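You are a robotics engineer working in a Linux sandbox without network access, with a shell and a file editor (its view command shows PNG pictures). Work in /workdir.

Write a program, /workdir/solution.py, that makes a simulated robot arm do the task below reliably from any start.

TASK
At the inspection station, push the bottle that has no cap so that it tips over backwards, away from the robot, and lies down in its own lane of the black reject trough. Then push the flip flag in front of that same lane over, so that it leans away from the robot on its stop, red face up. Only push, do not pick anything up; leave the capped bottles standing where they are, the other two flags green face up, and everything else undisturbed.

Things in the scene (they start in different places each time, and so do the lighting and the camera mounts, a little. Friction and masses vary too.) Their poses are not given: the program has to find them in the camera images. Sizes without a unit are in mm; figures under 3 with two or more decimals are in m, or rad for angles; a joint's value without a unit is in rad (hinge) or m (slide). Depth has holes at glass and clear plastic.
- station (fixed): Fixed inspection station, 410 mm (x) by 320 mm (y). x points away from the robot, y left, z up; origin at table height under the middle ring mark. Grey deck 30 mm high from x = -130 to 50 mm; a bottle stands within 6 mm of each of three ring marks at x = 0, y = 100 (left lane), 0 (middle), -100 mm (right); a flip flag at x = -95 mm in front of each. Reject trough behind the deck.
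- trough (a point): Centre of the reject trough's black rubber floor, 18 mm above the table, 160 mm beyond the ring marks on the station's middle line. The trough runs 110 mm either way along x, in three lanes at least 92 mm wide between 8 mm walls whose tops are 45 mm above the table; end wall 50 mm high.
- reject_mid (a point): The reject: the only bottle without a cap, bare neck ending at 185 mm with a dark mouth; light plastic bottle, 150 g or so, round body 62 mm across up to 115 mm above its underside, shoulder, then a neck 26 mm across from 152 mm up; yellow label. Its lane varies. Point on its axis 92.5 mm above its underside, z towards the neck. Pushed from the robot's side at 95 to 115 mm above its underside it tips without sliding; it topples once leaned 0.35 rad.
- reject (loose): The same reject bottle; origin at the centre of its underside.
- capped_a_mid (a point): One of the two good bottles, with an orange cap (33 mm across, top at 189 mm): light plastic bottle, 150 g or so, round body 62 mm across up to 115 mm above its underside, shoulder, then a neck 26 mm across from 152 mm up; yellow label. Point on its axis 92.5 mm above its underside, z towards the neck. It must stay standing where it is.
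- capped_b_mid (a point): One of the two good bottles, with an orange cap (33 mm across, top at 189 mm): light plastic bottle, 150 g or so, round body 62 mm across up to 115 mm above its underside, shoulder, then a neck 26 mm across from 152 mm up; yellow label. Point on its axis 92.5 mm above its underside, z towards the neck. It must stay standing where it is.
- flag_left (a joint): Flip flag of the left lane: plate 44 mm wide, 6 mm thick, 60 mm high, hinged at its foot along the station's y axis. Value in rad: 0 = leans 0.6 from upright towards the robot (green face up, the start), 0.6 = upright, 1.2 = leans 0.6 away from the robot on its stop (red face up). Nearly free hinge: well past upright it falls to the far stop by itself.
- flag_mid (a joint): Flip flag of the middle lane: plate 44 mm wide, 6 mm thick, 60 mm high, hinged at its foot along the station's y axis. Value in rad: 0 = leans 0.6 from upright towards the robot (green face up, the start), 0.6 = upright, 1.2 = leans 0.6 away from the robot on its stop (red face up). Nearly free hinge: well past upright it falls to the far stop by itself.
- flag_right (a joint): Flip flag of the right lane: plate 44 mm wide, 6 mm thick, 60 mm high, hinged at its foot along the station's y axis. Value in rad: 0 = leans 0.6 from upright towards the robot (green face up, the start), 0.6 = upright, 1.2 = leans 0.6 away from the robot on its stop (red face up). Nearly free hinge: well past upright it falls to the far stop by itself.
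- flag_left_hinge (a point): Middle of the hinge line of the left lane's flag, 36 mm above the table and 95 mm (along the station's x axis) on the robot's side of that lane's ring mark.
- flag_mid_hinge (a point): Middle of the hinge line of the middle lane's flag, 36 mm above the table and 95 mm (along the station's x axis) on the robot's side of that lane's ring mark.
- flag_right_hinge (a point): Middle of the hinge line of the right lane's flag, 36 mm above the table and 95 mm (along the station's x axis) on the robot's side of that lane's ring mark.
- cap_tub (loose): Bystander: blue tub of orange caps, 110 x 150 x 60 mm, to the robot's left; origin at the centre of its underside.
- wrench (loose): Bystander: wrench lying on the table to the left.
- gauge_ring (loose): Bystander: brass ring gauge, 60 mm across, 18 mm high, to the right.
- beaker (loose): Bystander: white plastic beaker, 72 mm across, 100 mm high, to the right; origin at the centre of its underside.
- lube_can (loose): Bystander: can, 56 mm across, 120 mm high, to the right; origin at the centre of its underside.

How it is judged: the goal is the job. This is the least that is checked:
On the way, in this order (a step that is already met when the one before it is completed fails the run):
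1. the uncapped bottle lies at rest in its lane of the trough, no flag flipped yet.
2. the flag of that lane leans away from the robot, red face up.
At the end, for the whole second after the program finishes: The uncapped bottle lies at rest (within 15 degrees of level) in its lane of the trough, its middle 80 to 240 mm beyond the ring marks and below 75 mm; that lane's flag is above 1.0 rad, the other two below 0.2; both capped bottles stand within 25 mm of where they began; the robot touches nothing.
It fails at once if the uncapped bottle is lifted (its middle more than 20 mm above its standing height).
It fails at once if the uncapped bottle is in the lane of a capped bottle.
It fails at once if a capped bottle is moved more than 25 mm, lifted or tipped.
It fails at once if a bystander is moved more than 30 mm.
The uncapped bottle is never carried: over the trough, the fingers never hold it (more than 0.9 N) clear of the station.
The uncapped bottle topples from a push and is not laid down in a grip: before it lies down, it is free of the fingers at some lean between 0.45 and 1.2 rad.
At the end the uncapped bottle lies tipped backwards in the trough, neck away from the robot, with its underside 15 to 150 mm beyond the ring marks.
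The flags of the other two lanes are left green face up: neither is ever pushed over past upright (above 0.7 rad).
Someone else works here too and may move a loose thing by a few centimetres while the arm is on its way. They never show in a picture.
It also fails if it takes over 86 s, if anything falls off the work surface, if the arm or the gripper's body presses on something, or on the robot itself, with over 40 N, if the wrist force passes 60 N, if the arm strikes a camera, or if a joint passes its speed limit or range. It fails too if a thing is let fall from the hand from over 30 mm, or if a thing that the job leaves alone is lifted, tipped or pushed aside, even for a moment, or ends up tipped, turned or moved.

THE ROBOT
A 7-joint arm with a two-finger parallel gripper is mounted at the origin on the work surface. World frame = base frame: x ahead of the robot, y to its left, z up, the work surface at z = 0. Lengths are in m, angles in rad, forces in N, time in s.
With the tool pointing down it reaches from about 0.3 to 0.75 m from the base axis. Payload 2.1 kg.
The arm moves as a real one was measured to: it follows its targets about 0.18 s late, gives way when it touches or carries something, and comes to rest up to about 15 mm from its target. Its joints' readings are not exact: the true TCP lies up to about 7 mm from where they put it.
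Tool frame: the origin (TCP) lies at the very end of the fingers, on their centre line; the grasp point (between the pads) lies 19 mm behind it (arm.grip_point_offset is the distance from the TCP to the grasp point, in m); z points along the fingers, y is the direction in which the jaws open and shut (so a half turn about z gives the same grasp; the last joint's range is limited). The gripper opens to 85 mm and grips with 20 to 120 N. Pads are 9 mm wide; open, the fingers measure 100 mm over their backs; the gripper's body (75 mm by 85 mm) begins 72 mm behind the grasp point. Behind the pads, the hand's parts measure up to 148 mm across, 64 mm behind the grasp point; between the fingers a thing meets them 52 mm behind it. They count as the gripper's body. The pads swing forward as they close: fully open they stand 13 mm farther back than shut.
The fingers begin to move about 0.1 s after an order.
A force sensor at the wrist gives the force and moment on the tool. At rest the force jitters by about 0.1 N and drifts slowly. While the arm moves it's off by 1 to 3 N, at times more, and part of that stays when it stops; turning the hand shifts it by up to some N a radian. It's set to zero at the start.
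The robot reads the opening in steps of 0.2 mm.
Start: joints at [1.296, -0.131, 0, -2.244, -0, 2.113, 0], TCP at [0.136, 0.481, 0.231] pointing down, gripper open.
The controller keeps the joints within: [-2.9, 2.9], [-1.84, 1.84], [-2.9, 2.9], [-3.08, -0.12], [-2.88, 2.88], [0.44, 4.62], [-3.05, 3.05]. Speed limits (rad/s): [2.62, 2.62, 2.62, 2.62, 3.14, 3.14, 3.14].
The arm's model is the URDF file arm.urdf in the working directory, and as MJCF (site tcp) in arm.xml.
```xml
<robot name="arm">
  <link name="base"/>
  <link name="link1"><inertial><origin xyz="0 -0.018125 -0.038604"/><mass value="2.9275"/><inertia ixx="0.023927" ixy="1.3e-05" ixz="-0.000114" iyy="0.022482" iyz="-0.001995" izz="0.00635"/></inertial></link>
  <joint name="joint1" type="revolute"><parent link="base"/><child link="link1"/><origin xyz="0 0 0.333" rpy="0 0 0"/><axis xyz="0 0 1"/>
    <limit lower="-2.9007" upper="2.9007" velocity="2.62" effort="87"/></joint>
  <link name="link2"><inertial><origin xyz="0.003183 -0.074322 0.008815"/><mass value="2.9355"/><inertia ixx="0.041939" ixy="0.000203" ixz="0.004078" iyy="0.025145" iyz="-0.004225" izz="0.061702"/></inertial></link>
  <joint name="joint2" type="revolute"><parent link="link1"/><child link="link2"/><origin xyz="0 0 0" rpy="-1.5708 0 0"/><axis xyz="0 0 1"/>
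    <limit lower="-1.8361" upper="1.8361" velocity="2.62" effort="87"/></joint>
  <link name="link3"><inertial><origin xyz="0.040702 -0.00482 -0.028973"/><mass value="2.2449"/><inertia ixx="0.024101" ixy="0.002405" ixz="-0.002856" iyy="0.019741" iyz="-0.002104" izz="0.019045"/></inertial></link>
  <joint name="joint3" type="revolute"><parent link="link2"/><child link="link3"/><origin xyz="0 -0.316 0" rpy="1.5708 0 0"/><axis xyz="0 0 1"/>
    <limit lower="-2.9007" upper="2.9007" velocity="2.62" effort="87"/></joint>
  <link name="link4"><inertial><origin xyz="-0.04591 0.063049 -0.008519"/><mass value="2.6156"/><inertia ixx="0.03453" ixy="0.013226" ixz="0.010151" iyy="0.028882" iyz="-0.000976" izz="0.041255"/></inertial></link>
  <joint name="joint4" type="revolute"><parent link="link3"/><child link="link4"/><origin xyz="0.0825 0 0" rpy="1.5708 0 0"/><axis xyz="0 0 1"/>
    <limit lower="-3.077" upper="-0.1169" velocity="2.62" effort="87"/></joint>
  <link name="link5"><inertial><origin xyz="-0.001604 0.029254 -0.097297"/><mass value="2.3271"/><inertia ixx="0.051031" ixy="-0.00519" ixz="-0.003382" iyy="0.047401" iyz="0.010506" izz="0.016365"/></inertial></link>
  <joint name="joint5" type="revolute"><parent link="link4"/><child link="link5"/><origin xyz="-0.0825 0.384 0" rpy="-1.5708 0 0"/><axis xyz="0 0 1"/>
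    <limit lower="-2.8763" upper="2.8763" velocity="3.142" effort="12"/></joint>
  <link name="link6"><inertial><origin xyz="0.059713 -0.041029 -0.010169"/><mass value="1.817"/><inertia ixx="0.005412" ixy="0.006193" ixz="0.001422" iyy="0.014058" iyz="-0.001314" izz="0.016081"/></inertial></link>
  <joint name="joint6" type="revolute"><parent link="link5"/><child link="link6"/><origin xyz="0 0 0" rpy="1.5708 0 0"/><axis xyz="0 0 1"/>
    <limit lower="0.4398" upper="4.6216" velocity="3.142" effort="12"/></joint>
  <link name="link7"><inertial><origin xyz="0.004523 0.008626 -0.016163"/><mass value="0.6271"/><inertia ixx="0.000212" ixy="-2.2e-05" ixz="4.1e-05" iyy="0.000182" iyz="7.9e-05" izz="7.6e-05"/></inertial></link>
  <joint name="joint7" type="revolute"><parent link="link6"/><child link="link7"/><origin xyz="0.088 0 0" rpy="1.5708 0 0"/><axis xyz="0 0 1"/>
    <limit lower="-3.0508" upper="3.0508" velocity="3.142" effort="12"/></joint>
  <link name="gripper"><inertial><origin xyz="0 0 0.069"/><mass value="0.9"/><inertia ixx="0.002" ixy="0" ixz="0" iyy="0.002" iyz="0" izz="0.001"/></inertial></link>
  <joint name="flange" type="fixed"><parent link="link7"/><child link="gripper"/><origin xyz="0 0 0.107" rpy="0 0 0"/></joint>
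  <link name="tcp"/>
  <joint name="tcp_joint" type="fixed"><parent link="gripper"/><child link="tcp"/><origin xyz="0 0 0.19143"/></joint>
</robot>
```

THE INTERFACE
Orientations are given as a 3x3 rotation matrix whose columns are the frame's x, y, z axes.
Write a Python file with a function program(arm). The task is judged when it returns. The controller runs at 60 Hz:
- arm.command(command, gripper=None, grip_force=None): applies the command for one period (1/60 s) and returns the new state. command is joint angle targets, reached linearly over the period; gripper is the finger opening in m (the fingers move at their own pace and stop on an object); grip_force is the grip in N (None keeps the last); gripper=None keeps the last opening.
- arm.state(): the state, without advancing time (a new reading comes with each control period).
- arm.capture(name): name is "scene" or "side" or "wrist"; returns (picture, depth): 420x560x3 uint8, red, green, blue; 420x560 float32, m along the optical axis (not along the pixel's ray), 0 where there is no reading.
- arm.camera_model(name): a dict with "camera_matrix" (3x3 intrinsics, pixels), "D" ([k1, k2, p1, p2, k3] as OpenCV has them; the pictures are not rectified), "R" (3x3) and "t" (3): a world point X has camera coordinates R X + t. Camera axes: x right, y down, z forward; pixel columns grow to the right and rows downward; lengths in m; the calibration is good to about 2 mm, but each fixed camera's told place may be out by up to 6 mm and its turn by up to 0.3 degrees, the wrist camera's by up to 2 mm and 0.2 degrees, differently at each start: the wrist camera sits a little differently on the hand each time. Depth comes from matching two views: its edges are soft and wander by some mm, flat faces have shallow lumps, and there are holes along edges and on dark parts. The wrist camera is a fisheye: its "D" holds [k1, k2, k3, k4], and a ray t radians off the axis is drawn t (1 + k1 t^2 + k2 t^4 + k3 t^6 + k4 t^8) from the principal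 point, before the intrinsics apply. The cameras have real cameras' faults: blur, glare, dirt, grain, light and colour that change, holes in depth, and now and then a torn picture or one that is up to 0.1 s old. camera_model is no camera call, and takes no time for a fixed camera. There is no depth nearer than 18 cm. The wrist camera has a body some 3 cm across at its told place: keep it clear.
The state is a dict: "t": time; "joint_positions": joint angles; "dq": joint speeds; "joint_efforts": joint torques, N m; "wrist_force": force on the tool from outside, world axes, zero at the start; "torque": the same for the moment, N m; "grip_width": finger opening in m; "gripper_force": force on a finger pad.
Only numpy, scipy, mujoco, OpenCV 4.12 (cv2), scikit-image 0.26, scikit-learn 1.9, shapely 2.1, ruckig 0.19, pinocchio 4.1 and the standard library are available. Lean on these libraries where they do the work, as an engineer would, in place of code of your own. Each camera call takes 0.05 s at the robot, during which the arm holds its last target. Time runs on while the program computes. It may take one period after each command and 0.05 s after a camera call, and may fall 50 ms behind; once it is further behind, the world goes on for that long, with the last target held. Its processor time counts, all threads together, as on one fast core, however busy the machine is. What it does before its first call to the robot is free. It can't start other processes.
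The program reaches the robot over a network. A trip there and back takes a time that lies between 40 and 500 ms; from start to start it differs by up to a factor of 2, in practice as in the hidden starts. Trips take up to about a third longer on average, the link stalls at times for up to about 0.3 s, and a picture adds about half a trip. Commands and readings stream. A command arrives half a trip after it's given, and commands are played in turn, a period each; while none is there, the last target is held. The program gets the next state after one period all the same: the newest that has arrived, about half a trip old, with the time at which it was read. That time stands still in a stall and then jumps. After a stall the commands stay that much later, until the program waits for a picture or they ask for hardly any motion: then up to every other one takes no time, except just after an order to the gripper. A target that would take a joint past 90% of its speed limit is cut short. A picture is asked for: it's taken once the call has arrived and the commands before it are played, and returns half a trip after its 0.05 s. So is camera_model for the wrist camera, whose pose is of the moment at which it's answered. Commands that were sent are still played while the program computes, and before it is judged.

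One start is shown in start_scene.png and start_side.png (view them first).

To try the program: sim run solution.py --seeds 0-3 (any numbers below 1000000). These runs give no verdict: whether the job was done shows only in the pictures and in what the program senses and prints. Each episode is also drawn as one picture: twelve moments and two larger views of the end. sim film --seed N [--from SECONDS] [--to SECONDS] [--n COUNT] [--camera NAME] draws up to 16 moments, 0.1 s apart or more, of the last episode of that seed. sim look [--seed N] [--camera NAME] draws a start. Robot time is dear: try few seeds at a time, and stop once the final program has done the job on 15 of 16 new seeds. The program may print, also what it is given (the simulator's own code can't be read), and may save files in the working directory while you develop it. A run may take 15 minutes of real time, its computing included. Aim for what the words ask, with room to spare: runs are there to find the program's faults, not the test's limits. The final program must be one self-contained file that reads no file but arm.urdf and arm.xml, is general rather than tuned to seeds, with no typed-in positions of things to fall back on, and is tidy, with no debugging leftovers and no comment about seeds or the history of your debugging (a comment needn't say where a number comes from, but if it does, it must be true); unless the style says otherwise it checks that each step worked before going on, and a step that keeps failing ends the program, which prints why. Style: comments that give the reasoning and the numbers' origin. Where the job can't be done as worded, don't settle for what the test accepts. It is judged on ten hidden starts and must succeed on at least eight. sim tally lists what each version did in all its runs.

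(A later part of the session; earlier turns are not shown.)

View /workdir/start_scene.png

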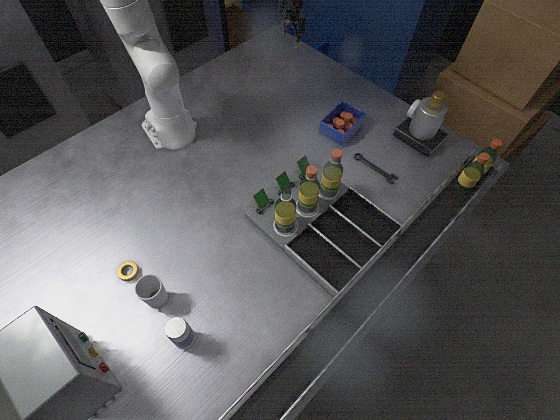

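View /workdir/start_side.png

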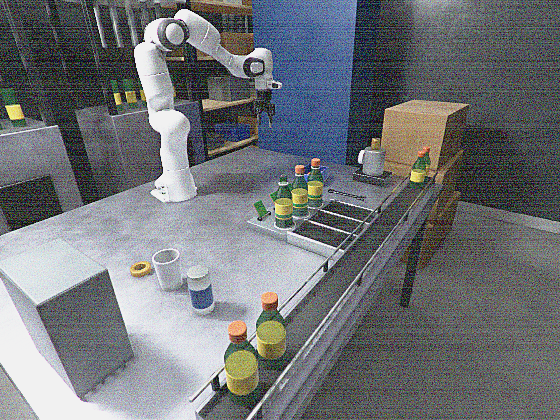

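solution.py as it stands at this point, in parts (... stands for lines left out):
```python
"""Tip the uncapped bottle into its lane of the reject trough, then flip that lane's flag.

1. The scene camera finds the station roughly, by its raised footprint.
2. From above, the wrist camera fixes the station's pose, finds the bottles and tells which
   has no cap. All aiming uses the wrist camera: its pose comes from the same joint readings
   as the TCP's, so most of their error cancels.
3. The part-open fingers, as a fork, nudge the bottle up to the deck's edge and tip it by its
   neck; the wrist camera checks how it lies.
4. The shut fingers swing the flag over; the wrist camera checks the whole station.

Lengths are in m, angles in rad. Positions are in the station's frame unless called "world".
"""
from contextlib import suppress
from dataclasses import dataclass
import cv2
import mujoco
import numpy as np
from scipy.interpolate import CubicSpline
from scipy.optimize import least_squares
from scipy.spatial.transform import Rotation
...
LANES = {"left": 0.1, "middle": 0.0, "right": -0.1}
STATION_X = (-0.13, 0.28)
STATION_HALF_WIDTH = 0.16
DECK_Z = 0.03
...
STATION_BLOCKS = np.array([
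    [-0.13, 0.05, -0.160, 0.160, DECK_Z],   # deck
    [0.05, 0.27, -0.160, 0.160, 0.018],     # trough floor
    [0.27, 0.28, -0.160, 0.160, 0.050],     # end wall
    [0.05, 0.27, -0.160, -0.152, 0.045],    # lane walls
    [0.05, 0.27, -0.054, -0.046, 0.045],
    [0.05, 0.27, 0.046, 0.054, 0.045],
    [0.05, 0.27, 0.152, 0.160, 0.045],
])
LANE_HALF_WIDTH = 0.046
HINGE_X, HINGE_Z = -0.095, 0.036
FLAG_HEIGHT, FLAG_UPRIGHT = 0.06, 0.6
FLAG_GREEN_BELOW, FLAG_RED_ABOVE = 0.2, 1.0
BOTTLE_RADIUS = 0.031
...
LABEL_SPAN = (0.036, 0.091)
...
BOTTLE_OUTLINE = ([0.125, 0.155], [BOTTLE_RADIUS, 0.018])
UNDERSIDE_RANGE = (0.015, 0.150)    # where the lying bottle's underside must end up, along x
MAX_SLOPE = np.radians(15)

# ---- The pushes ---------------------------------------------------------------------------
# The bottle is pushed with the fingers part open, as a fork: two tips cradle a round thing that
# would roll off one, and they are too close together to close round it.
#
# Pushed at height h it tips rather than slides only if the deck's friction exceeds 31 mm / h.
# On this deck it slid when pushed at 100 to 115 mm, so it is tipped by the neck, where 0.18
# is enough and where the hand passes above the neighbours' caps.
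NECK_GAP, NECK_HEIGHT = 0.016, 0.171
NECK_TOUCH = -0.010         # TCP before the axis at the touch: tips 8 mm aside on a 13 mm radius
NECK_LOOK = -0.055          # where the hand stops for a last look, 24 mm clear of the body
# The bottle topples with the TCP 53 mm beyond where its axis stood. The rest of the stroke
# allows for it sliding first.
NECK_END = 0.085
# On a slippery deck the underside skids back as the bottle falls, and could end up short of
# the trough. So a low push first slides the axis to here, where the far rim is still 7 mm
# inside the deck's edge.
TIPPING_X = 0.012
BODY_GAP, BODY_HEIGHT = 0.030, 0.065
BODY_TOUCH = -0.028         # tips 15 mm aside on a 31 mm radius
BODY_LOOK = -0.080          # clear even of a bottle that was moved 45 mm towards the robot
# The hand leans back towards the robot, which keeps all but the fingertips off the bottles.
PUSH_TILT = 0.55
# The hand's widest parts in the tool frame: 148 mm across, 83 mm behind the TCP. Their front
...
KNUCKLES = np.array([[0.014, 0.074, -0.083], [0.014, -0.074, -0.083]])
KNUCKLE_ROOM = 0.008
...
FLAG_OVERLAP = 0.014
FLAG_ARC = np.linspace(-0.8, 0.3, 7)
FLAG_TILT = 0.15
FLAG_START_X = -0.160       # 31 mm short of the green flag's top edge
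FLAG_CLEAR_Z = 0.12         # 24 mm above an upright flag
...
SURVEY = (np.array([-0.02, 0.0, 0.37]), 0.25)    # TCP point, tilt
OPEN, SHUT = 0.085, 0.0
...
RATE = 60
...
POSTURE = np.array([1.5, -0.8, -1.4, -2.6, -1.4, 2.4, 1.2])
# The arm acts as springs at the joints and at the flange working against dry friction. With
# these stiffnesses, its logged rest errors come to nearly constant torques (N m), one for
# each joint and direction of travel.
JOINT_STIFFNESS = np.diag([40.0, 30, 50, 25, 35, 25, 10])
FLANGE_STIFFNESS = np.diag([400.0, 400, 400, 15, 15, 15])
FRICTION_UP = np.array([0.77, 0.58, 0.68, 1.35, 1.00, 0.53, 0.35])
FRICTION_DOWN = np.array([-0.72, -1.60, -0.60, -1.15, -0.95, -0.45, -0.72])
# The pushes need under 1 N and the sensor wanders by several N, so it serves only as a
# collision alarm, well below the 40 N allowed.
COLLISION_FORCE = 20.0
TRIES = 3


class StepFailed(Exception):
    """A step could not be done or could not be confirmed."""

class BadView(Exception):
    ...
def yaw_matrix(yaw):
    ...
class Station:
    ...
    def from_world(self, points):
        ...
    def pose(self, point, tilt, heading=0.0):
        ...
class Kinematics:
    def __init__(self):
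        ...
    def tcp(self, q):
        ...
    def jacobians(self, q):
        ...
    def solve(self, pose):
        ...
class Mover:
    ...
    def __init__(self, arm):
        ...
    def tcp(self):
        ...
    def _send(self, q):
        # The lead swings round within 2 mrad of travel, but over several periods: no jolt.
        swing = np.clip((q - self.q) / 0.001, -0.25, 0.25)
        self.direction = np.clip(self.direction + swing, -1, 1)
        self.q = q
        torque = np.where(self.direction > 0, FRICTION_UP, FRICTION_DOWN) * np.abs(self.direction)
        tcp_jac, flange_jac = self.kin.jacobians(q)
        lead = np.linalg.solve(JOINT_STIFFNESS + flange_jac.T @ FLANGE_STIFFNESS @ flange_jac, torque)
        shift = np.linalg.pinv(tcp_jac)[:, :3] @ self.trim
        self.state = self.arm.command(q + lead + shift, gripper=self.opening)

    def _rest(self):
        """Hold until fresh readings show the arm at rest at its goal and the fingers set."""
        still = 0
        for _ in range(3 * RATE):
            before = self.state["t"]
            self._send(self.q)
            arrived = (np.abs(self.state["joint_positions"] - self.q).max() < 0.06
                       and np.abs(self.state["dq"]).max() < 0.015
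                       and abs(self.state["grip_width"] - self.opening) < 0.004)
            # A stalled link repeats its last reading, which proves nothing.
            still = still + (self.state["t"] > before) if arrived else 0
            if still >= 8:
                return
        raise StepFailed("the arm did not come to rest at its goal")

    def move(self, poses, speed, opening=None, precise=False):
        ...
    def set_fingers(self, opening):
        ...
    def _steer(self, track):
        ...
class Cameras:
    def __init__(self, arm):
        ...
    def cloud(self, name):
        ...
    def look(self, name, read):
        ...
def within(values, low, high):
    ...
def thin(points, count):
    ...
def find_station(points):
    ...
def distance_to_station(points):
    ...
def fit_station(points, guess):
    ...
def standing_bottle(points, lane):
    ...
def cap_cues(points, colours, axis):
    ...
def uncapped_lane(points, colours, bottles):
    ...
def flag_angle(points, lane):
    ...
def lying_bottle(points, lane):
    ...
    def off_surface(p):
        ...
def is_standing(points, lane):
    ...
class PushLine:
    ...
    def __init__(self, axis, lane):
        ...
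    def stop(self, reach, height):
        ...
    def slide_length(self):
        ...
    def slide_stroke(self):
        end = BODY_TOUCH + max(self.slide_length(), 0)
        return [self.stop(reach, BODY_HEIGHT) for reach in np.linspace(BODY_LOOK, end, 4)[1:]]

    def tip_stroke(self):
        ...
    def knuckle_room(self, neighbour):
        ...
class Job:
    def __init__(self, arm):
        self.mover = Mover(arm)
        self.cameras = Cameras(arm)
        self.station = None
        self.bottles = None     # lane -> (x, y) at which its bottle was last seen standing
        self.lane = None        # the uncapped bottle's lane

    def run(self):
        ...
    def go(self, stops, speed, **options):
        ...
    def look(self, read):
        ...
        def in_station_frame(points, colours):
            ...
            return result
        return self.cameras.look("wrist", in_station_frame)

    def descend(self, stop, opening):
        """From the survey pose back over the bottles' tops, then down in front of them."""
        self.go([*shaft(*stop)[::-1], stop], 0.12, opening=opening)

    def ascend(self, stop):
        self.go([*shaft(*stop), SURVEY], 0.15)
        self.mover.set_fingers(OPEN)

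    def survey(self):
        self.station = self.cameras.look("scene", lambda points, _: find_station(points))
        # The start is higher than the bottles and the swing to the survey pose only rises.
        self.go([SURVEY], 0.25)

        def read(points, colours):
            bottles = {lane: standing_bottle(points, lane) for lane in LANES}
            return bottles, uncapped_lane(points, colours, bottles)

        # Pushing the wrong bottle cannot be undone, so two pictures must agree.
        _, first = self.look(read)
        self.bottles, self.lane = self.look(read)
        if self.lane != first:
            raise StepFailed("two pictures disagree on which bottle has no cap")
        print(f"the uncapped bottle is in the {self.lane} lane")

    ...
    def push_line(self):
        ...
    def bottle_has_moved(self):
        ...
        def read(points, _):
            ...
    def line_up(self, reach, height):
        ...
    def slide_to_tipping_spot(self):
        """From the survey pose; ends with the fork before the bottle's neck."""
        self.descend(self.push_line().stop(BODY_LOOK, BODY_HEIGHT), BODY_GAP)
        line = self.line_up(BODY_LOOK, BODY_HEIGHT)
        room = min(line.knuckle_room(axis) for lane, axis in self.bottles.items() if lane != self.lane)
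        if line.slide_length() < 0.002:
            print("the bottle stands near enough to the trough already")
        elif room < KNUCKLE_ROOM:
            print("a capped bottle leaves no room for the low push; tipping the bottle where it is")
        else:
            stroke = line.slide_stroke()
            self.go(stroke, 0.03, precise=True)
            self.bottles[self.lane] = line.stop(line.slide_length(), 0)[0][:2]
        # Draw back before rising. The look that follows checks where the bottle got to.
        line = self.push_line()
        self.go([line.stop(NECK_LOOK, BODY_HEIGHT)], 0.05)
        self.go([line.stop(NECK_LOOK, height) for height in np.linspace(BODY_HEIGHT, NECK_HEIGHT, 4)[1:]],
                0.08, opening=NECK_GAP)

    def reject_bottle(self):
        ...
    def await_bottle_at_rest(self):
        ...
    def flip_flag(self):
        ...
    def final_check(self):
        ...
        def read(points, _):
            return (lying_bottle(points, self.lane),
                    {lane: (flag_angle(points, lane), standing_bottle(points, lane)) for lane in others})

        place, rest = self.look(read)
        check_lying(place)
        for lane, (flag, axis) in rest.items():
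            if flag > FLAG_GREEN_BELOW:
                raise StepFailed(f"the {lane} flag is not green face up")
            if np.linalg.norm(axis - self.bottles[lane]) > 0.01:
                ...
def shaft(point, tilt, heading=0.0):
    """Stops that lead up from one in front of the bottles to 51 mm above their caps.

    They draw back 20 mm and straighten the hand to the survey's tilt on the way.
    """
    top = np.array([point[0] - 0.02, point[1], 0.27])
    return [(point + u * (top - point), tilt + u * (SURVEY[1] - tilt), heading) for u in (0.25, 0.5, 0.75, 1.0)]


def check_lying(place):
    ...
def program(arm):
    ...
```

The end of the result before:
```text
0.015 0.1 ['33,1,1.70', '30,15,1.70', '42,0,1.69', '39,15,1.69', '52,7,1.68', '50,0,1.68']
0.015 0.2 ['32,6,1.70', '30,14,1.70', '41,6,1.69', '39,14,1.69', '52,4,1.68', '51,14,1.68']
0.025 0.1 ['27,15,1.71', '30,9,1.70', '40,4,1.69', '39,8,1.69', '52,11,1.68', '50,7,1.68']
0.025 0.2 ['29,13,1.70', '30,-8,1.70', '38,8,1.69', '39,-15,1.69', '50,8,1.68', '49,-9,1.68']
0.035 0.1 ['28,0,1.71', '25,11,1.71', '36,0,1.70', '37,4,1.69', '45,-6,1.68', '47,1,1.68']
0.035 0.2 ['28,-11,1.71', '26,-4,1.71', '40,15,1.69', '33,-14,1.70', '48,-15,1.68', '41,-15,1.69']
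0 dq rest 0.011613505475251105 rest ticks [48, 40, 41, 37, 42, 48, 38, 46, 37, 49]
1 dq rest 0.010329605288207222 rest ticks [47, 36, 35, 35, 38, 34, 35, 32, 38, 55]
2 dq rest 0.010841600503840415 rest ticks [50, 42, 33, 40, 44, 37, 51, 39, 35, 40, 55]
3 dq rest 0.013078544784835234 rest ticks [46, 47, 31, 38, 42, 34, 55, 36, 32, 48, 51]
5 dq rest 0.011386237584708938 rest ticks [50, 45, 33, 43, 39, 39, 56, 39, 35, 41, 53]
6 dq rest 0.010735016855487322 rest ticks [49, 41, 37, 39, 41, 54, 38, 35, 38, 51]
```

```bash
cd /workdir; python - <<'E'
s=open("solution.py").read()
def rep(a,b):
    global s
    assert a in s,a
    s=s.replace(a,b)
rep('''# On this deck it slid when pushed at 100 to 115 mm, so it is tipped by the neck, where 0.18
# is enough and where the hand passes above the neighbours' caps.''','''# The deck's is only about 0.2 (judged from where a sliding bottle starts to lean over its
# edge), too little for a push on the body. So the bottle is tipped by the neck, where 0.18 is
# enough and where the hand passes above the neighbours' caps.''')
rep("far rim is still 7 mm","far rim is still 5 mm")
rep("# inside the deck's edge.\nTIPPING_X = 0.012","# inside the deck's edge. Much further, and the neck could fall on the conveyor behind.\nTIPPING_X = 0.014")
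rep("# The start is higher than the bottles and the swing to the survey pose only rises.","# The joint-space swing from the start arches upward, well above all on the table.")
rep("The pushes need under 1 N and the sensor wanders by several N, so","The pushes need about 1 N and the sensor wanders by up to 10 N, so")
rep("COLLISION_FORCE = 20.0","COLLISION_FORCE = 22.0")
rep('max() < 0.015\n','max() < 0.02\n')
rep("range(3 * RATE)","range(4 * RATE)")
rep("        self.lane = None        # the uncapped bottle's lane\n","        self.surveyed = None    # the same, as first found\n        self.lane = None        # the uncapped bottle's lane\n")
rep('''        self.bottles, self.lane = self.look(read)
''','''        self.surveyed, self.lane = self.look(read)
        self.bottles = dict(self.surveyed)
''')
rep("np.linalg.norm(axis - self.bottles[lane]) > 0.01","np.linalg.norm(axis - self.surveyed[lane]) > 0.01")
rep('''            stroke = line.slide_stroke()
            self.go(stroke, 0.03, precise=True)''','''            self.go(line.slide_stroke(), 0.03, precise=True)''')
rep("end = BODY_TOUCH + max(self.slide_length(), 0)","end = BODY_TOUCH + self.slide_length()")
rep("# The lead swings round within 2 mrad of travel, but over several periods: no jolt.","# The lead swings round within 2 mrad of travel, but over at least 8 periods: no jolt.")
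rep('''"""Stops that lead up from one in front of the bottles to 51 mm above their caps.''','''"""Stops that lead up from a low one to 51 mm above the bottles' caps.''')
rep('''    def ascend(self, stop):
''','''    def ascend(self, stop):
        """Up to the survey pose, where the fingers open to clear the camera's view."""
''')
rep('''3. The part-open fingers, as a fork, nudge the bottle up to''','''3. The part-open fingers, as a fork, nudge the bottle towards''')
open("solution.py","w").write(s)
E
cat solution.py
cat solution.py > exp.py; cat >> exp.py <<'E'
_s=Job.survey
def survey(s):
    _s(s); s.bottles[s.lane]=s.bottles[s.lane]+[-.012,.022]
Job.survey=survey
_t=PushLine.tip_stroke; n=[0]
def tip(s):
    n[0]+=1; r=_t(s); return r[:2] if n[0]==1 else r
PushLine.tip_stroke=tip
_g=Job.go; m=[0]
def go(s,stops,speed,**k):
    if len(stops)==7 and stops[0][1]==FLAG_TILT:
        m[0]+=1
        if m[0]==1: stops=stops[:1]; stops=[(stops[0][0]+[0,0,0],FLAG_TILT)]; _g(s,stops,speed); _g(s,[(stops[0][0]+[-.01,0,.06],FLAG_TILT)],.08); return
    _g(s,stops,speed,**k)
Job.go=go
E
cat devtail.py >> exp.py; sim run exp.py --seeds 7 | cut -c1-170
```

```text
"""Tip the uncapped bottle into its lane of the reject trough, then flip that lane's flag.

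1. The scene camera finds the station roughly, by its raised footprint.
2. From above, the wrist camera fixes the station's pose, finds the bottles and tells which
   has no cap. All aiming uses the wrist camera: its pose comes from the same joint readings
   as the TCP's, so most of their error cancels.
3. The part-open fingers, as a fork, nudge the bottle towards the deck's edge and tip it by its
   neck; the wrist camera checks how it lies.
4. The shut fingers swing the flag over; the wrist camera checks the whole station.

Lengths are in m, angles in rad. Positions are in the station's frame unless called "world".
"""
from contextlib import suppress
from dataclasses import dataclass

import cv2
import mujoco
import numpy as np
from scipy.interpolate import CubicSpline
from scipy.optimize import least_squares
from scipy.spatial.transform import Rotation

# ---- The station and the bottles, from the task description -------------------------------
LANES = {"left": 0.1, "middle": 0.0, "right": -0.1}
STATION_X = (-0.13, 0.28)
STATION_HALF_WIDTH = 0.16
DECK_Z = 0.03
# Solid blocks standing on the table: x from, x to, y from, y to, top.
STATION_BLOCKS = np.array([
    [-0.13, 0.05, -0.160, 0.160, DECK_Z],   # deck
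    [0.05, 0.27, -0.160, 0.160, 0.018],     # trough floor
    [0.27, 0.28, -0.160, 0.160, 0.050],     # end wall
    [0.05, 0.27, -0.160, -0.152, 0.045],    # lane walls
    [0.05, 0.27, -0.054, -0.046, 0.045],
    [0.05, 0.27, 0.046, 0.054, 0.045],
    [0.05, 0.27, 0.152, 0.160, 0.045],
])
LANE_HALF_WIDTH = 0.046
HINGE_X, HINGE_Z = -0.095, 0.036
FLAG_HEIGHT, FLAG_UPRIGHT = 0.06, 0.6
FLAG_GREEN_BELOW, FLAG_RED_ABOVE = 0.2, 1.0
BOTTLE_RADIUS = 0.031
# The label is the only part of the clear body that has depth. Its lower and upper edge above
# the underside were measured in wrist pictures.
LABEL_SPAN = (0.036, 0.091)
# Radius against height above the underside; 18 mm covers the cap and the collar below it.
BOTTLE_OUTLINE = ([0.125, 0.155], [BOTTLE_RADIUS, 0.018])
UNDERSIDE_RANGE = (0.015, 0.150)    # where the lying bottle's underside must end up, along x
MAX_SLOPE = np.radians(15)

# ---- The pushes ---------------------------------------------------------------------------
# The bottle is pushed with the fingers part open, as a fork: two tips cradle a round thing that
# would roll off one, and they are too close together to close round it.
#
# Pushed at height h it tips rather than slides only if the deck's friction exceeds 31 mm / h.
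# The deck's is only about 0.2 (judged from where a sliding bottle starts to lean over its
# edge), too little for a push on the body. So the bottle is tipped by the neck, where 0.18 is
# enough and where the hand passes above the neighbours' caps.
NECK_GAP, NECK_HEIGHT = 0.016, 0.171
NECK_TOUCH = -0.010         # TCP before the axis at the touch: tips 8 mm aside on a 13 mm radius
NECK_LOOK = -0.055          # where the hand stops for a last look, 24 mm clear of the body
# The bottle topples with the TCP 53 mm beyond where its axis stood. The rest of the stroke
# allows for it sliding first.
NECK_END = 0.085
# On a slippery deck the underside skids back as the bottle falls, and could end up short of
# the trough. So a low push first slides the axis to here, where the far rim is still 5 mm
# inside the deck's edge. Much further, and the neck could fall on the conveyor behind.
TIPPING_X = 0.014
BODY_GAP, BODY_HEIGHT = 0.030, 0.065
BODY_TOUCH = -0.028         # tips 15 mm aside on a 31 mm radius
BODY_LOOK = -0.080          # clear even of a bottle that was moved 45 mm towards the robot
# The hand leans back towards the robot, which keeps all but the fingertips off the bottles.
PUSH_TILT = 0.55
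# The hand's widest parts in the tool frame: 148 mm across, 83 mm behind the TCP. Their front
# edge is taken to be 14 mm off the hand's middle plane.
KNUCKLES = np.array([[0.014, 0.074, -0.083], [0.014, -0.074, -0.083]])
KNUCKLE_ROOM = 0.008
# The shut fingers reach 14 mm down past the flag's top edge and move on that edge's arc, so
# the grippy pads do not rub and jam. The arc starts before the touch at -0.6 from upright; its
# end leaves the plate near 1.0, well past upright but short of its stop at 1.2.
FLAG_OVERLAP = 0.014
FLAG_ARC = np.linspace(-0.8, 0.3, 7)
FLAG_TILT = 0.15
FLAG_START_X = -0.160       # 31 mm short of the green flag's top edge
FLAG_CLEAR_Z = 0.12         # 24 mm above an upright flag
# From here the wrist camera has deck, flags, caps and trough in view, clear of the open fingers.
SURVEY = (np.array([-0.02, 0.0, 0.37]), 0.25)    # TCP point, tilt
OPEN, SHUT = 0.085, 0.0

# ---- The arm ------------------------------------------------------------------------------
RATE = 60
# With the elbow straight above, a tilted hand lines up with the forearm at this reach (wrist
# singularity). Swinging the elbow out to the right avoids that.
POSTURE = np.array([1.5, -0.8, -1.4, -2.6, -1.4, 2.4, 1.2])
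# The arm acts as springs at the joints and at the flange working against dry friction. With
# these stiffnesses, its logged rest errors come to nearly constant torques (N m), one for
# each joint and direction of travel.
JOINT_STIFFNESS = np.diag([40.0, 30, 50, 25, 35, 25, 10])
FLANGE_STIFFNESS = np.diag([400.0, 400, 400, 15, 15, 15])
FRICTION_UP = np.array([0.77, 0.58, 0.68, 1.35, 1.00, 0.53, 0.35])
FRICTION_DOWN = np.array([-0.72, -1.60, -0.60, -1.15, -0.95, -0.45, -0.72])
# The pushes need about 1 N and the sensor wanders by up to 10 N, so it serves only as a
# collision alarm, well below the 40 N allowed.
COLLISION_FORCE = 22.0
TRIES = 3


class StepFailed(Exception):
    """A step could not be done or could not be confirmed."""


class BadView(Exception):
    """A picture did not show what was looked for; another may."""


def yaw_matrix(yaw):
    return Rotation.from_euler("z", yaw).as_matrix()


@dataclass
class Station:
    origin: np.ndarray
    yaw: float

    def from_world(self, points):
        return (points - self.origin) @ yaw_matrix(self.yaw)

    def pose(self, point, tilt, heading=0.0):
        """World TCP pose: fingers down and `tilt` forward along `heading`, jaws across it."""
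        turn = Rotation.from_euler("ZY", [self.yaw + heading, -tilt]).as_matrix()
        return self.origin + yaw_matrix(self.yaw) @ point, turn @ np.diag([1.0, -1, -1])


# ==== Motion ===============================================================================
class Kinematics:
    def __init__(self):
        self.model = mujoco.MjModel.from_xml_path("arm.xml")
        self.data = mujoco.MjData(self.model)
        self.flange = self.model.body("gripper").id

    def tcp(self, q):
        self.data.qpos[:] = q
        mujoco.mj_kinematics(self.model, self.data)
        return self.data.site_xpos[0].copy(), self.data.site_xmat[0].reshape(3, 3).copy()

    def jacobians(self, q):
        """The 6x7 Jacobians of the TCP and of the flange."""
        self.tcp(q)
        mujoco.mj_comPos(self.model, self.data)
        tcp, flange = np.zeros((2, 6, 7))
        mujoco.mj_jacSite(self.model, self.data, tcp[:3], tcp[3:], 0)
        mujoco.mj_jacBody(self.model, self.data, flange[:3], flange[3:], self.flange)
        return tcp, flange

    def solve(self, pose):
        """The joint angles nearest to POSTURE that put the TCP at a world pose."""
        q = POSTURE.copy()
        for _ in range(100):
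            point, turn = self.tcp(q)
            error = np.r_[pose[0] - point, cv2.Rodrigues(pose[1] @ turn.T)[0].ravel()]
            jac = self.jacobians(q)[0]
            pull = 0.5 * (POSTURE - q)
            step = pull + jac.T @ np.linalg.solve(jac @ jac.T + 1e-6 * np.eye(6), error - jac @ pull)
            size = np.abs(step).max()
            if size < 1e-4:
                break
            q += step * min(1.0, 0.3 / size)
        low, high = self.model.jnt_range.T
        if np.abs(error).max() > 1e-3 or np.minimum(q - low, high - q).min() < 0.04:
            raise StepFailed(f"the world point {np.round(pose[0], 3)} is out of reach")
        return q


class Mover:
    """Streams smooth paths to the arm, leading each joint by what its friction takes."""

    def __init__(self, arm):
        self.arm = arm
        self.kin = Kinematics()
        self.state = arm.state()
        self.q = np.array(self.state["joint_positions"])
        self.opening = OPEN
        self.direction = np.zeros(7)    # each joint's last direction of travel, -1 to 1
        self.trim = np.zeros(3)         # world shift that takes up the remaining TCP error

    def tcp(self):
        return self.kin.tcp(self.state["joint_positions"])[0]

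    def _send(self, q):
        # The lead swings round within 2 mrad of travel, but over at least 8 periods: no jolt.
        swing = np.clip((q - self.q) / 0.001, -0.25, 0.25)
        self.direction = np.clip(self.direction + swing, -1, 1)
        self.q = q
        torque = np.where(self.direction > 0, FRICTION_UP, FRICTION_DOWN) * np.abs(self.direction)
        tcp_jac, flange_jac = self.kin.jacobians(q)
        lead = np.linalg.solve(JOINT_STIFFNESS + flange_jac.T @ FLANGE_STIFFNESS @ flange_jac, torque)
        shift = np.linalg.pinv(tcp_jac)[:, :3] @ self.trim
        self.state = self.arm.command(q + lead + shift, gripper=self.opening)

    def _rest(self):
        """Hold until fresh readings show the arm at rest at its goal and the fingers set."""
        still = 0
        for _ in range(4 * RATE):
            before = self.state["t"]
            self._send(self.q)
            arrived = (np.abs(self.state["joint_positions"] - self.q).max() < 0.06
                       and np.abs(self.state["dq"]).max() < 0.02
                       and abs(self.state["grip_width"] - self.opening) < 0.004)
            # A stalled link repeats its last reading, which proves nothing.
            still = still + (self.state["t"] > before) if arrived else 0
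            if still >= 8:
                return
        raise StepFailed("the arm did not come to rest at its goal")

    def move(self, poses, speed, opening=None, precise=False):
        """Pass through world poses at a mean TCP speed (m/s) and come to rest at the last."""
        if opening is not None:
            self.opening = opening
        knots = np.array([self.q] + [self.kin.solve(pose) for pose in poses])
        points = np.array([self.kin.tcp(q)[0] for q in knots])
        # Joints average at most 0.6 rad/s, so they peak at under half their speed limit.
        legs = np.maximum(np.linalg.norm(np.diff(points, axis=0), axis=1) / speed,
                          np.abs(np.diff(knots, axis=0)).max(axis=1) / 0.6) + 1e-3
        spline = CubicSpline(np.r_[0, np.cumsum(legs)] / legs.sum(), knots)
        phase = np.linspace(0, 1, int(max(legs.sum(), 0.6) * RATE))
        path = spline(phase ** 2 * (3 - 2 * phase))
        track = np.array([self.kin.tcp(q)[0] for q in path])
        force_at_rest = self.state["wrist_force"].copy()
        for i, q in enumerate(path):
            self._send(q)
            if np.linalg.norm(self.state["wrist_force"] - force_at_rest) > COLLISION_FORCE:
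                for q_back in path[i::-1]:
                    self._send(q_back)
                raise StepFailed("the hand ran into something and backed off")
            if precise:
                self._steer(track)
        self._rest()

    def set_fingers(self, opening):
        self.opening = opening
        self._rest()

    def _steer(self, track):
        """Integrate the error across the track; the error along it is mere delay.

        The gain of 0.8/s is stable with the longest delay (0.5 s trip, 0.18 s lag, a stall).
        """
        here = self.tcp()
        i = np.linalg.norm(track - here, axis=1).argmin()
        if 0 < i < len(track) - 1:
            along = track[i + 1] - track[i - 1]
            along /= np.linalg.norm(along)
            error = track[i] - here
            error -= along * (error @ along)
            self.trim = np.clip(self.trim + 0.8 * error / RATE, -0.008, 0.008)


# ==== Perception ===========================================================================
class Cameras:
    def __init__(self, arm):
        self.arm = arm
        self.rays = {}

    def cloud(self, name):
        """World points and their colours. The arm must be at rest."""
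        picture, depth = self.arm.capture(name)
        model = self.arm.camera_model(name)
        if name not in self.rays:
            rows, columns = np.indices(depth.shape)
            pixels = np.stack([columns, rows], axis=-1).reshape(-1, 1, 2).astype(float)
            undistort = cv2.fisheye.undistortPoints if name == "wrist" else cv2.undistortPoints
            xy = undistort(pixels, model["camera_matrix"], model["D"]).reshape(*depth.shape, 2)
            self.rays[name] = np.dstack([xy, np.ones(depth.shape)])
        # Depth is unreliable next to a hole, so holes are widened by a pixel.
        good = cv2.erode((depth > 0).astype(np.uint8), np.ones((3, 3), np.uint8)) > 0
        points = (self.rays[name][good] * depth[good, None] - model["t"]) @ model["R"]
        return points, picture[good].astype(float)

    def look(self, name, read):
        """read(points, colours) on a new picture; again if it is torn or shows too little."""
        for _ in range(TRIES + 1):
            try:
                return read(*self.cloud(name))
            except BadView as fault:
                reason = fault
        raise StepFailed(f"{name} camera: {reason}")


def within(values, low, high):
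    return (values > low) & (values < high)


def thin(points, count):
    return points[::max(1, len(points) // count)]


def find_station(points):
    """Search the arm's reach for the station's footprint: a raised slab with bare table round it."""
    cell, corner, shape = 0.01, np.array([0.1, -0.6]), (90, 120)
    low = points[within(points[:, 2], -0.03, 0.06)]
    edges = [corner[k] + cell * np.arange(shape[k] + 1) for k in (0, 1)]
    # +1 for raised, -1 for table, 0 for unseen. The trough floor, at 18 mm, counts as raised.
    votes = np.histogram2d(low[:, 0], low[:, 1], edges, weights=np.sign(low[:, 2] - 0.011))[0]
    raised = np.sign(votes).astype(np.float32)
    offsets = np.dstack([*(np.indices((71, 71)) - 35) * cell, np.zeros((71, 71))])
    best_score, best = -np.inf, None
    for yaw in np.arange(-0.8, 0.81, 0.05):
        x, y, _ = np.moveaxis(offsets @ yaw_matrix(yaw), -1, 0)
        slab = within(x, *STATION_X) & (np.abs(y) < STATION_HALF_WIDTH)
        rim = within(x, STATION_X[0] - 0.04, STATION_X[1]) & (np.abs(y) < STATION_HALF_WIDTH + 0.04) & ~slab
        score = cv2.filter2D(raised, -1, np.float32(slab - 2.0 * rim), borderType=cv2.BORDER_CONSTANT)
        if score.max() > best_score:
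            place = corner + (np.array(np.unravel_index(score.argmax(), shape)) + 0.5) * cell
            best_score, best = score.max(), Station(np.r_[place, 0.0], yaw)
    return fit_station(points, best)
< truncated lines 316-373 >
...colours, bottles):
    """Glare can bleach a cap's orange, so three cues vote; two must agree and none dissent."""
    lanes = list(bottles)
    cues = np.array([cap_cues(points, colours, bottles[lane]) for lane in lanes], float)
    lowest, second, _ = np.sort(cues, axis=0)
    # A cue counts only if one bottle stands out. In wrist pictures a mouth had about a third
    # of a cap's size, and in strong glare still only 0.6 of its red and 0.75 of its warmth.
    votes = cues.argmin(axis=0)[lowest / second < [0.65, 0.85, 0.88]]
    if len(votes) < 2 or len(set(votes)) > 1:
        raise BadView("there are not clearly two bottles with a cap and one without")
    return lanes[votes[0]]


def flag_angle(points, lane):
    """A flag's joint value, from the bearing of its plate about the hinge."""
    forward, up = points[:, 0] - HINGE_X, points[:, 2] - HINGE_Z
    plate = ((np.abs(points[:, 1] - LANES[lane]) < 0.015) & (up > 0.015)
             & within(np.hypot(forward, up), 0.03, 0.058))
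    if plate.sum() < 20:
        raise BadView(f"the {lane} flag is not seen")
    bearing = np.median(np.arctan2(forward[plate], up[plate]))
    # The face seen from above is 3 mm off the plate's middle, some 44 mm from the hinge.
    return FLAG_UPRIGHT + bearing + np.sign(bearing) * 0.003 / 0.044


def lying_bottle(points, lane):
    """(x of the underside, y, slope) of the bottle that lies in a lane of the trough."""
    x, y, z = points.T
    in_lane = within(x, 0.0, 0.2) & (np.abs(y - LANES[lane]) < LANE_HALF_WIDTH + 0.01)
    label = thin(points[in_lane & within(z, 0.06, 0.10)], 800)      # above the lane's walls
    if len(label) < 100:
        raise BadView(f"no bottle is seen lying in the {lane} lane")
    middle_x = np.median(label[:, 0])

    def off_surface(p):
        axis = np.array([1, p[2], p[3]]) / np.linalg.norm([1, p[2], p[3]])
        return np.linalg.norm(np.cross(label - [middle_x, p[0], p[1]], axis), axis=1) - BOTTLE_RADIUS

    guess = [np.median(label[:, 1]), np.median(label[:, 2]) - 0.8 * BOTTLE_RADIUS, 0, 0]
    fit = least_squares(off_surface, guess, loss="cauchy", f_scale=0.002)
    on_label = np.abs(fit.fun) < 0.004
    if on_label.mean() < 0.6 or abs(fit.x[0] - LANES[lane]) > LANE_HALF_WIDTH:
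        raise BadView(f"what lies in the {lane} lane does not fit a bottle")
    underside = np.mean(np.percentile(label[on_label, 0], [3, 97])) - np.mean(LABEL_SPAN)
    return np.array([underside, fit.x[0], np.arctan(fit.x[3])])


def is_standing(points, lane):
    """Whether anything over a lane's end of the deck is too tall to be a lying bottle or a flag."""
    x, y, z = points.T
    tall = within(x, -0.06, 0.10) & (np.abs(y - LANES[lane]) < 0.04) & within(z, 0.108, 0.235)
    return tall.sum() > 60


# ==== The job ==============================================================================
class PushLine:
    """The line along which the fork pushes a bottle that stands at `axis`."""

    def __init__(self, axis, lane):
        self.axis = axis
        # Aim at the lane's middle line where the bottle's neck will land, about 0.2 further on.
        self.heading = np.arctan2(LANES[lane] - axis[1], 0.2)

    def stop(self, reach, height):
        """(point, tilt, heading) with the TCP `reach` beyond the axis and `height` above the deck."""
        forward = np.array([np.cos(self.heading), np.sin(self.heading)])
        return np.r_[self.axis + reach * forward, DECK_Z + height], PUSH_TILT, self.heading

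    def slide_length(self):
        return (TIPPING_X - self.axis[0]) / np.cos(self.heading)

    def slide_stroke(self):
        end = BODY_TOUCH + self.slide_length()
        return [self.stop(reach, BODY_HEIGHT) for reach in np.linspace(BODY_LOOK, end, 4)[1:]]

    def tip_stroke(self):
        """Follow the touched spot's arc about the underside's far rim, so the pads do not drag on it."""
        radius = np.hypot(BOTTLE_RADIUS - NECK_TOUCH, NECK_HEIGHT)
        return [self.stop(reach, np.sqrt(radius ** 2 - (reach - BOTTLE_RADIUS) ** 2))
                for reach in np.linspace(NECK_TOUCH - 0.015, NECK_END, 7)]

    def knuckle_room(self, neighbour):
        """The least gap, during the slide, between the hand and the bottle at `neighbour`."""
        here = Station(np.zeros(3), 0.0)
        poses = [here.pose(*stop) for stop in self.slide_stroke()]
        knuckles = np.vstack([point + KNUCKLES @ turn.T for point, turn in poses])
        radius = np.interp(knuckles[:, 2] - DECK_Z, *BOTTLE_OUTLINE)
        return (np.linalg.norm(knuckles[:, :2] - neighbour, axis=1) - radius).min()


class Job:
    def __init__(self, arm):
        self.mover = Mover(arm)
        self.cameras = Cameras(arm)
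        self.station = None
        self.bottles = None     # lane -> (x, y) at which its bottle was last seen standing
        self.surveyed = None    # the same, as first found
        self.lane = None        # the uncapped bottle's lane

    def run(self):
        self.survey()
        self.reject_bottle()
        self.flip_flag()
        self.final_check()

    def go(self, stops, speed, **options):
        """Move through stops, each (point, tilt) or (point, tilt, heading)."""
        self.mover.move([self.station.pose(*stop) for stop in stops], speed, **options)

    def look(self, read):
        """read(points, colours) on a wrist picture, in the station's frame.

        The frame is fitted anew each time, as the joint readings' error changes with the pose.
        """
        def in_station_frame(points, colours):
            station = fit_station(points, self.station)
            result = read(station.from_world(points), colours)
            self.station = station
            return result
        return self.cameras.look("wrist", in_station_frame)

    def descend(self, stop, opening):
        """From the survey pose back over the bottles' tops, then down in front of them."""
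        self.go([*shaft(*stop)[::-1], stop], 0.12, opening=opening)

    def ascend(self, stop):
        """Up to the survey pose, where the fingers open to clear the camera's view."""
        self.go([*shaft(*stop), SURVEY], 0.15)
        self.mover.set_fingers(OPEN)

    def survey(self):
        self.station = self.cameras.look("scene", lambda points, _: find_station(points))
        # The joint-space swing from the start arches upward, well above all on the table.
        self.go([SURVEY], 0.25)

        def read(points, colours):
            bottles = {lane: standing_bottle(points, lane) for lane in LANES}
            return bottles, uncapped_lane(points, colours, bottles)

        # Pushing the wrong bottle cannot be undone, so two pictures must agree.
        _, first = self.look(read)
        self.surveyed, self.lane = self.look(read)
        self.bottles = dict(self.surveyed)
        if self.lane != first:
            raise StepFailed("two pictures disagree on which bottle has no cap")
        print(f"the uncapped bottle is in the {self.lane} lane")

    # ---- The bottle ----
    def push_line(self):
        return PushLine(self.bottles[self.lane], self.lane)

    def bottle_has_moved(self):
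        """Look again where the bottles stand, and tell whether the uncapped one has been moved."""
        def read(points, _):
            seen = {self.lane: standing_bottle(points, self.lane)}
            for lane in LANES.keys() - {self.lane}:
                with suppress(BadView):     # from close by, the hand may hide a neighbour
                    seen[lane] = standing_bottle(points, lane)
            return seen

        before = self.bottles[self.lane]
        self.bottles.update(self.look(read))
        # Looks from different poses differ by up to 4 mm with nothing moved.
        return np.linalg.norm(self.bottles[self.lane] - before) > 0.007

    def line_up(self, reach, height):
        """Look from this stop before the bottle, and follow the bottle if it has been moved."""
        for _ in range(TRIES):
            if not self.bottle_has_moved():
                return self.push_line()
            print("the bottle is not where it was expected; lining up again")
            self.go([self.push_line().stop(reach, height)], 0.05)
        raise StepFailed("the bottle's place keeps changing")

    def slide_to_tipping_spot(self):
        """From the survey pose; ends with the fork before the bottle's neck."""
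        self.descend(self.push_line().stop(BODY_LOOK, BODY_HEIGHT), BODY_GAP)
        line = self.line_up(BODY_LOOK, BODY_HEIGHT)
        room = min(line.knuckle_room(axis) for lane, axis in self.bottles.items() if lane != self.lane)
        if line.slide_length() < 0.002:
            print("the bottle stands near enough to the trough already")
        elif room < KNUCKLE_ROOM:
            print("a capped bottle leaves no room for the low push; tipping the bottle where it is")
        else:
            self.go(line.slide_stroke(), 0.03, precise=True)
            self.bottles[self.lane] = line.stop(line.slide_length(), 0)[0][:2]
        # Draw back before rising. The look that follows checks where the bottle got to.
        line = self.push_line()
        self.go([line.stop(NECK_LOOK, BODY_HEIGHT)], 0.05)
        self.go([line.stop(NECK_LOOK, height) for height in np.linspace(BODY_HEIGHT, NECK_HEIGHT, 4)[1:]],
                0.08, opening=NECK_GAP)

    def reject_bottle(self):
        self.slide_to_tipping_spot()
        for attempt in range(TRIES):
            if attempt:
                print("the bottle still stands; trying again")
                self.bottles[self.lane] = self.look(lambda points, _: standing_bottle(points, self.lane))
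                self.descend(self.push_line().stop(NECK_LOOK, NECK_HEIGHT), NECK_GAP)
            stroke = self.line_up(NECK_LOOK, NECK_HEIGHT).tip_stroke()
            self.go(stroke, 0.06, precise=True)
            self.ascend(stroke[-1])
            if not self.look(lambda points, _: is_standing(points, self.lane)):
                self.await_bottle_at_rest()
                print("the bottle lies in its lane")
                return
        raise StepFailed("the bottle does not tip over")

    def await_bottle_at_rest(self):
        """It may roll between the lane's walls a while, and the flag must wait for it."""
        places = []
        for _ in range(12):
            places.append(self.look(lambda points, _: lying_bottle(points, self.lane)))
            # Three pictures, so that two either side of a turning point cannot deceive.
            if len(places) >= 3 and np.ptp(np.array(places[-3:])[:, 1]) < 0.002:
                check_lying(places[-1])
                return
        raise StepFailed("the bottle does not come to rest")

    # ---- The flag ----
    def flip_flag(self):
        y = LANES[self.lane]
        # The TCP trails the plate's middle by half the plate (3 mm) and half the pad (4.5 mm).
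        arc = [np.array([HINGE_X + FLAG_HEIGHT * np.sin(lean) - 0.0075, y,
                         HINGE_Z + FLAG_HEIGHT * np.cos(lean) - FLAG_OVERLAP]) for lean in FLAG_ARC]
        start = np.array([FLAG_START_X, y, arc[0][2] - 0.005])
        # Straight up from the arc's end: going back would catch a flag that had not fallen.
        clear = np.array([arc[-1][0], y, FLAG_CLEAR_Z])
        for _ in range(TRIES):
            self.descend((start, FLAG_TILT), SHUT)
            self.go([(point, FLAG_TILT) for point in arc], 0.035, precise=True)
            self.go([(clear, FLAG_TILT)], 0.08)
            self.ascend((clear, FLAG_TILT))
            if self.look(lambda points, _: flag_angle(points, self.lane)) > FLAG_RED_ABOVE:
                print("the flag is red face up")
                return
            print("the flag has not gone over")
        raise StepFailed("the flag does not go over")

    def final_check(self):
        others = [lane for lane in LANES if lane != self.lane]

        def read(points, _):
            return (lying_bottle(points, self.lane),
                    {lane: (flag_angle(points, lane), standing_bottle(points, lane)) for lane in others})

        place, rest = self.look(read)
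        check_lying(place)
        for lane, (flag, axis) in rest.items():
            if flag > FLAG_GREEN_BELOW:
                raise StepFailed(f"the {lane} flag is not green face up")
            if np.linalg.norm(axis - self.surveyed[lane]) > 0.01:
                raise StepFailed(f"the {lane} bottle no longer stands where it did")
        print("done: the other flags are green and the capped bottles stand where they did")


def shaft(point, tilt, heading=0.0):
    """Stops that lead up from a low one to 51 mm above the bottles' caps.

    They draw back 20 mm and straighten the hand to the survey's tilt on the way.
    """
    top = np.array([point[0] - 0.02, point[1], 0.27])
    return [(point + u * (top - point), tilt + u * (SURVEY[1] - tilt), heading) for u in (0.25, 0.5, 0.75, 1.0)]


def check_lying(place):
    underside, _, slope = place
    if not within(underside, *UNDERSIDE_RANGE) or abs(slope) > MAX_SLOPE:
        raise StepFailed(f"the bottle lies badly: underside {underside * 1000:.0f} mm beyond the "
                         f"ring marks, {abs(np.degrees(slope)):.0f} degrees off level")


def program(arm):
    try:
        Job(arm).run()
    except StepFailed as failure:
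        print(f"stopped: {failure}")
seed 7: ran (64.91 s, 0.73 s of it while the program computed)
  peaks (forces smoothed over 0.04 s; joint_speed as a share of its limit): {'wrist_N': 1.45, 'joint_speed': 0.3}
  printed:
          4.6 ({'left': ([-0.0044,  0.1039]), 'middle': ([ 0.0005, -0.0003]), 'right': ([-0.0046, -0.0998])}, 'right')
          5.3 ({'left': ([-0.0041,  0.1036]), 'middle': ([0.0006, 0.0002]), 'right': ([-0.0048, -0.0998])}, 'right')
    the uncapped bottle is in the right lane
          9.5 {'right': ([-0.0039, -0.0997]), 'left': ([-0.0034,  0.1032]), 'middle': ([ 0.0014, -0.0001])}
    the bottle is not where it was expected; lining up again
          11.6 {'right': ([-0.0039, -0.0995]), 'left': ([-0.0035,  0.1037]), 'middle': ([0.0014, 0.0005])}
          18.4 {'right': ([ 0.012, -0.1  ]), 'left': ([-0.0036,  0.1032]), 'middle': ([0.0006, 0.0001])}
          23.8 True
    the bottle still stands; trying again
          24.4 [ 0.0187 -0.101 ]
          27.7 {'right': ([ 0.0181, -0.1002]), 'left': ([-0.004,  0.103]), 'middle': ([ 0.0008, -0.0001])}
          35.0 False
          35.6 [ 0.0658 -0.0971  0.0069]
          36.3 [ 0.0659 -0.0967  0.0036]
          36.9 [ 0.0659 -0.0972  0.001 ]
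    the bottle lies in its lane
          49.9 -0.057437098644660914
    the flag has not gone over
          62.7 1.191638469955757
    the flag is red face up
          63.4 (([ 0.0652, -0.0976,  0.0169]), {'left': ((-0.04902742747126328), ([-0.0041,  0.1039])), 'middle': ((-0.060759443463204124), ([ 0.0002, -0.0001]))})
    done: the other flags are green and the capped bottles stand where they did
seed 7 drawn, picture: /workdir/pics/film_23_7.png
1 run
```

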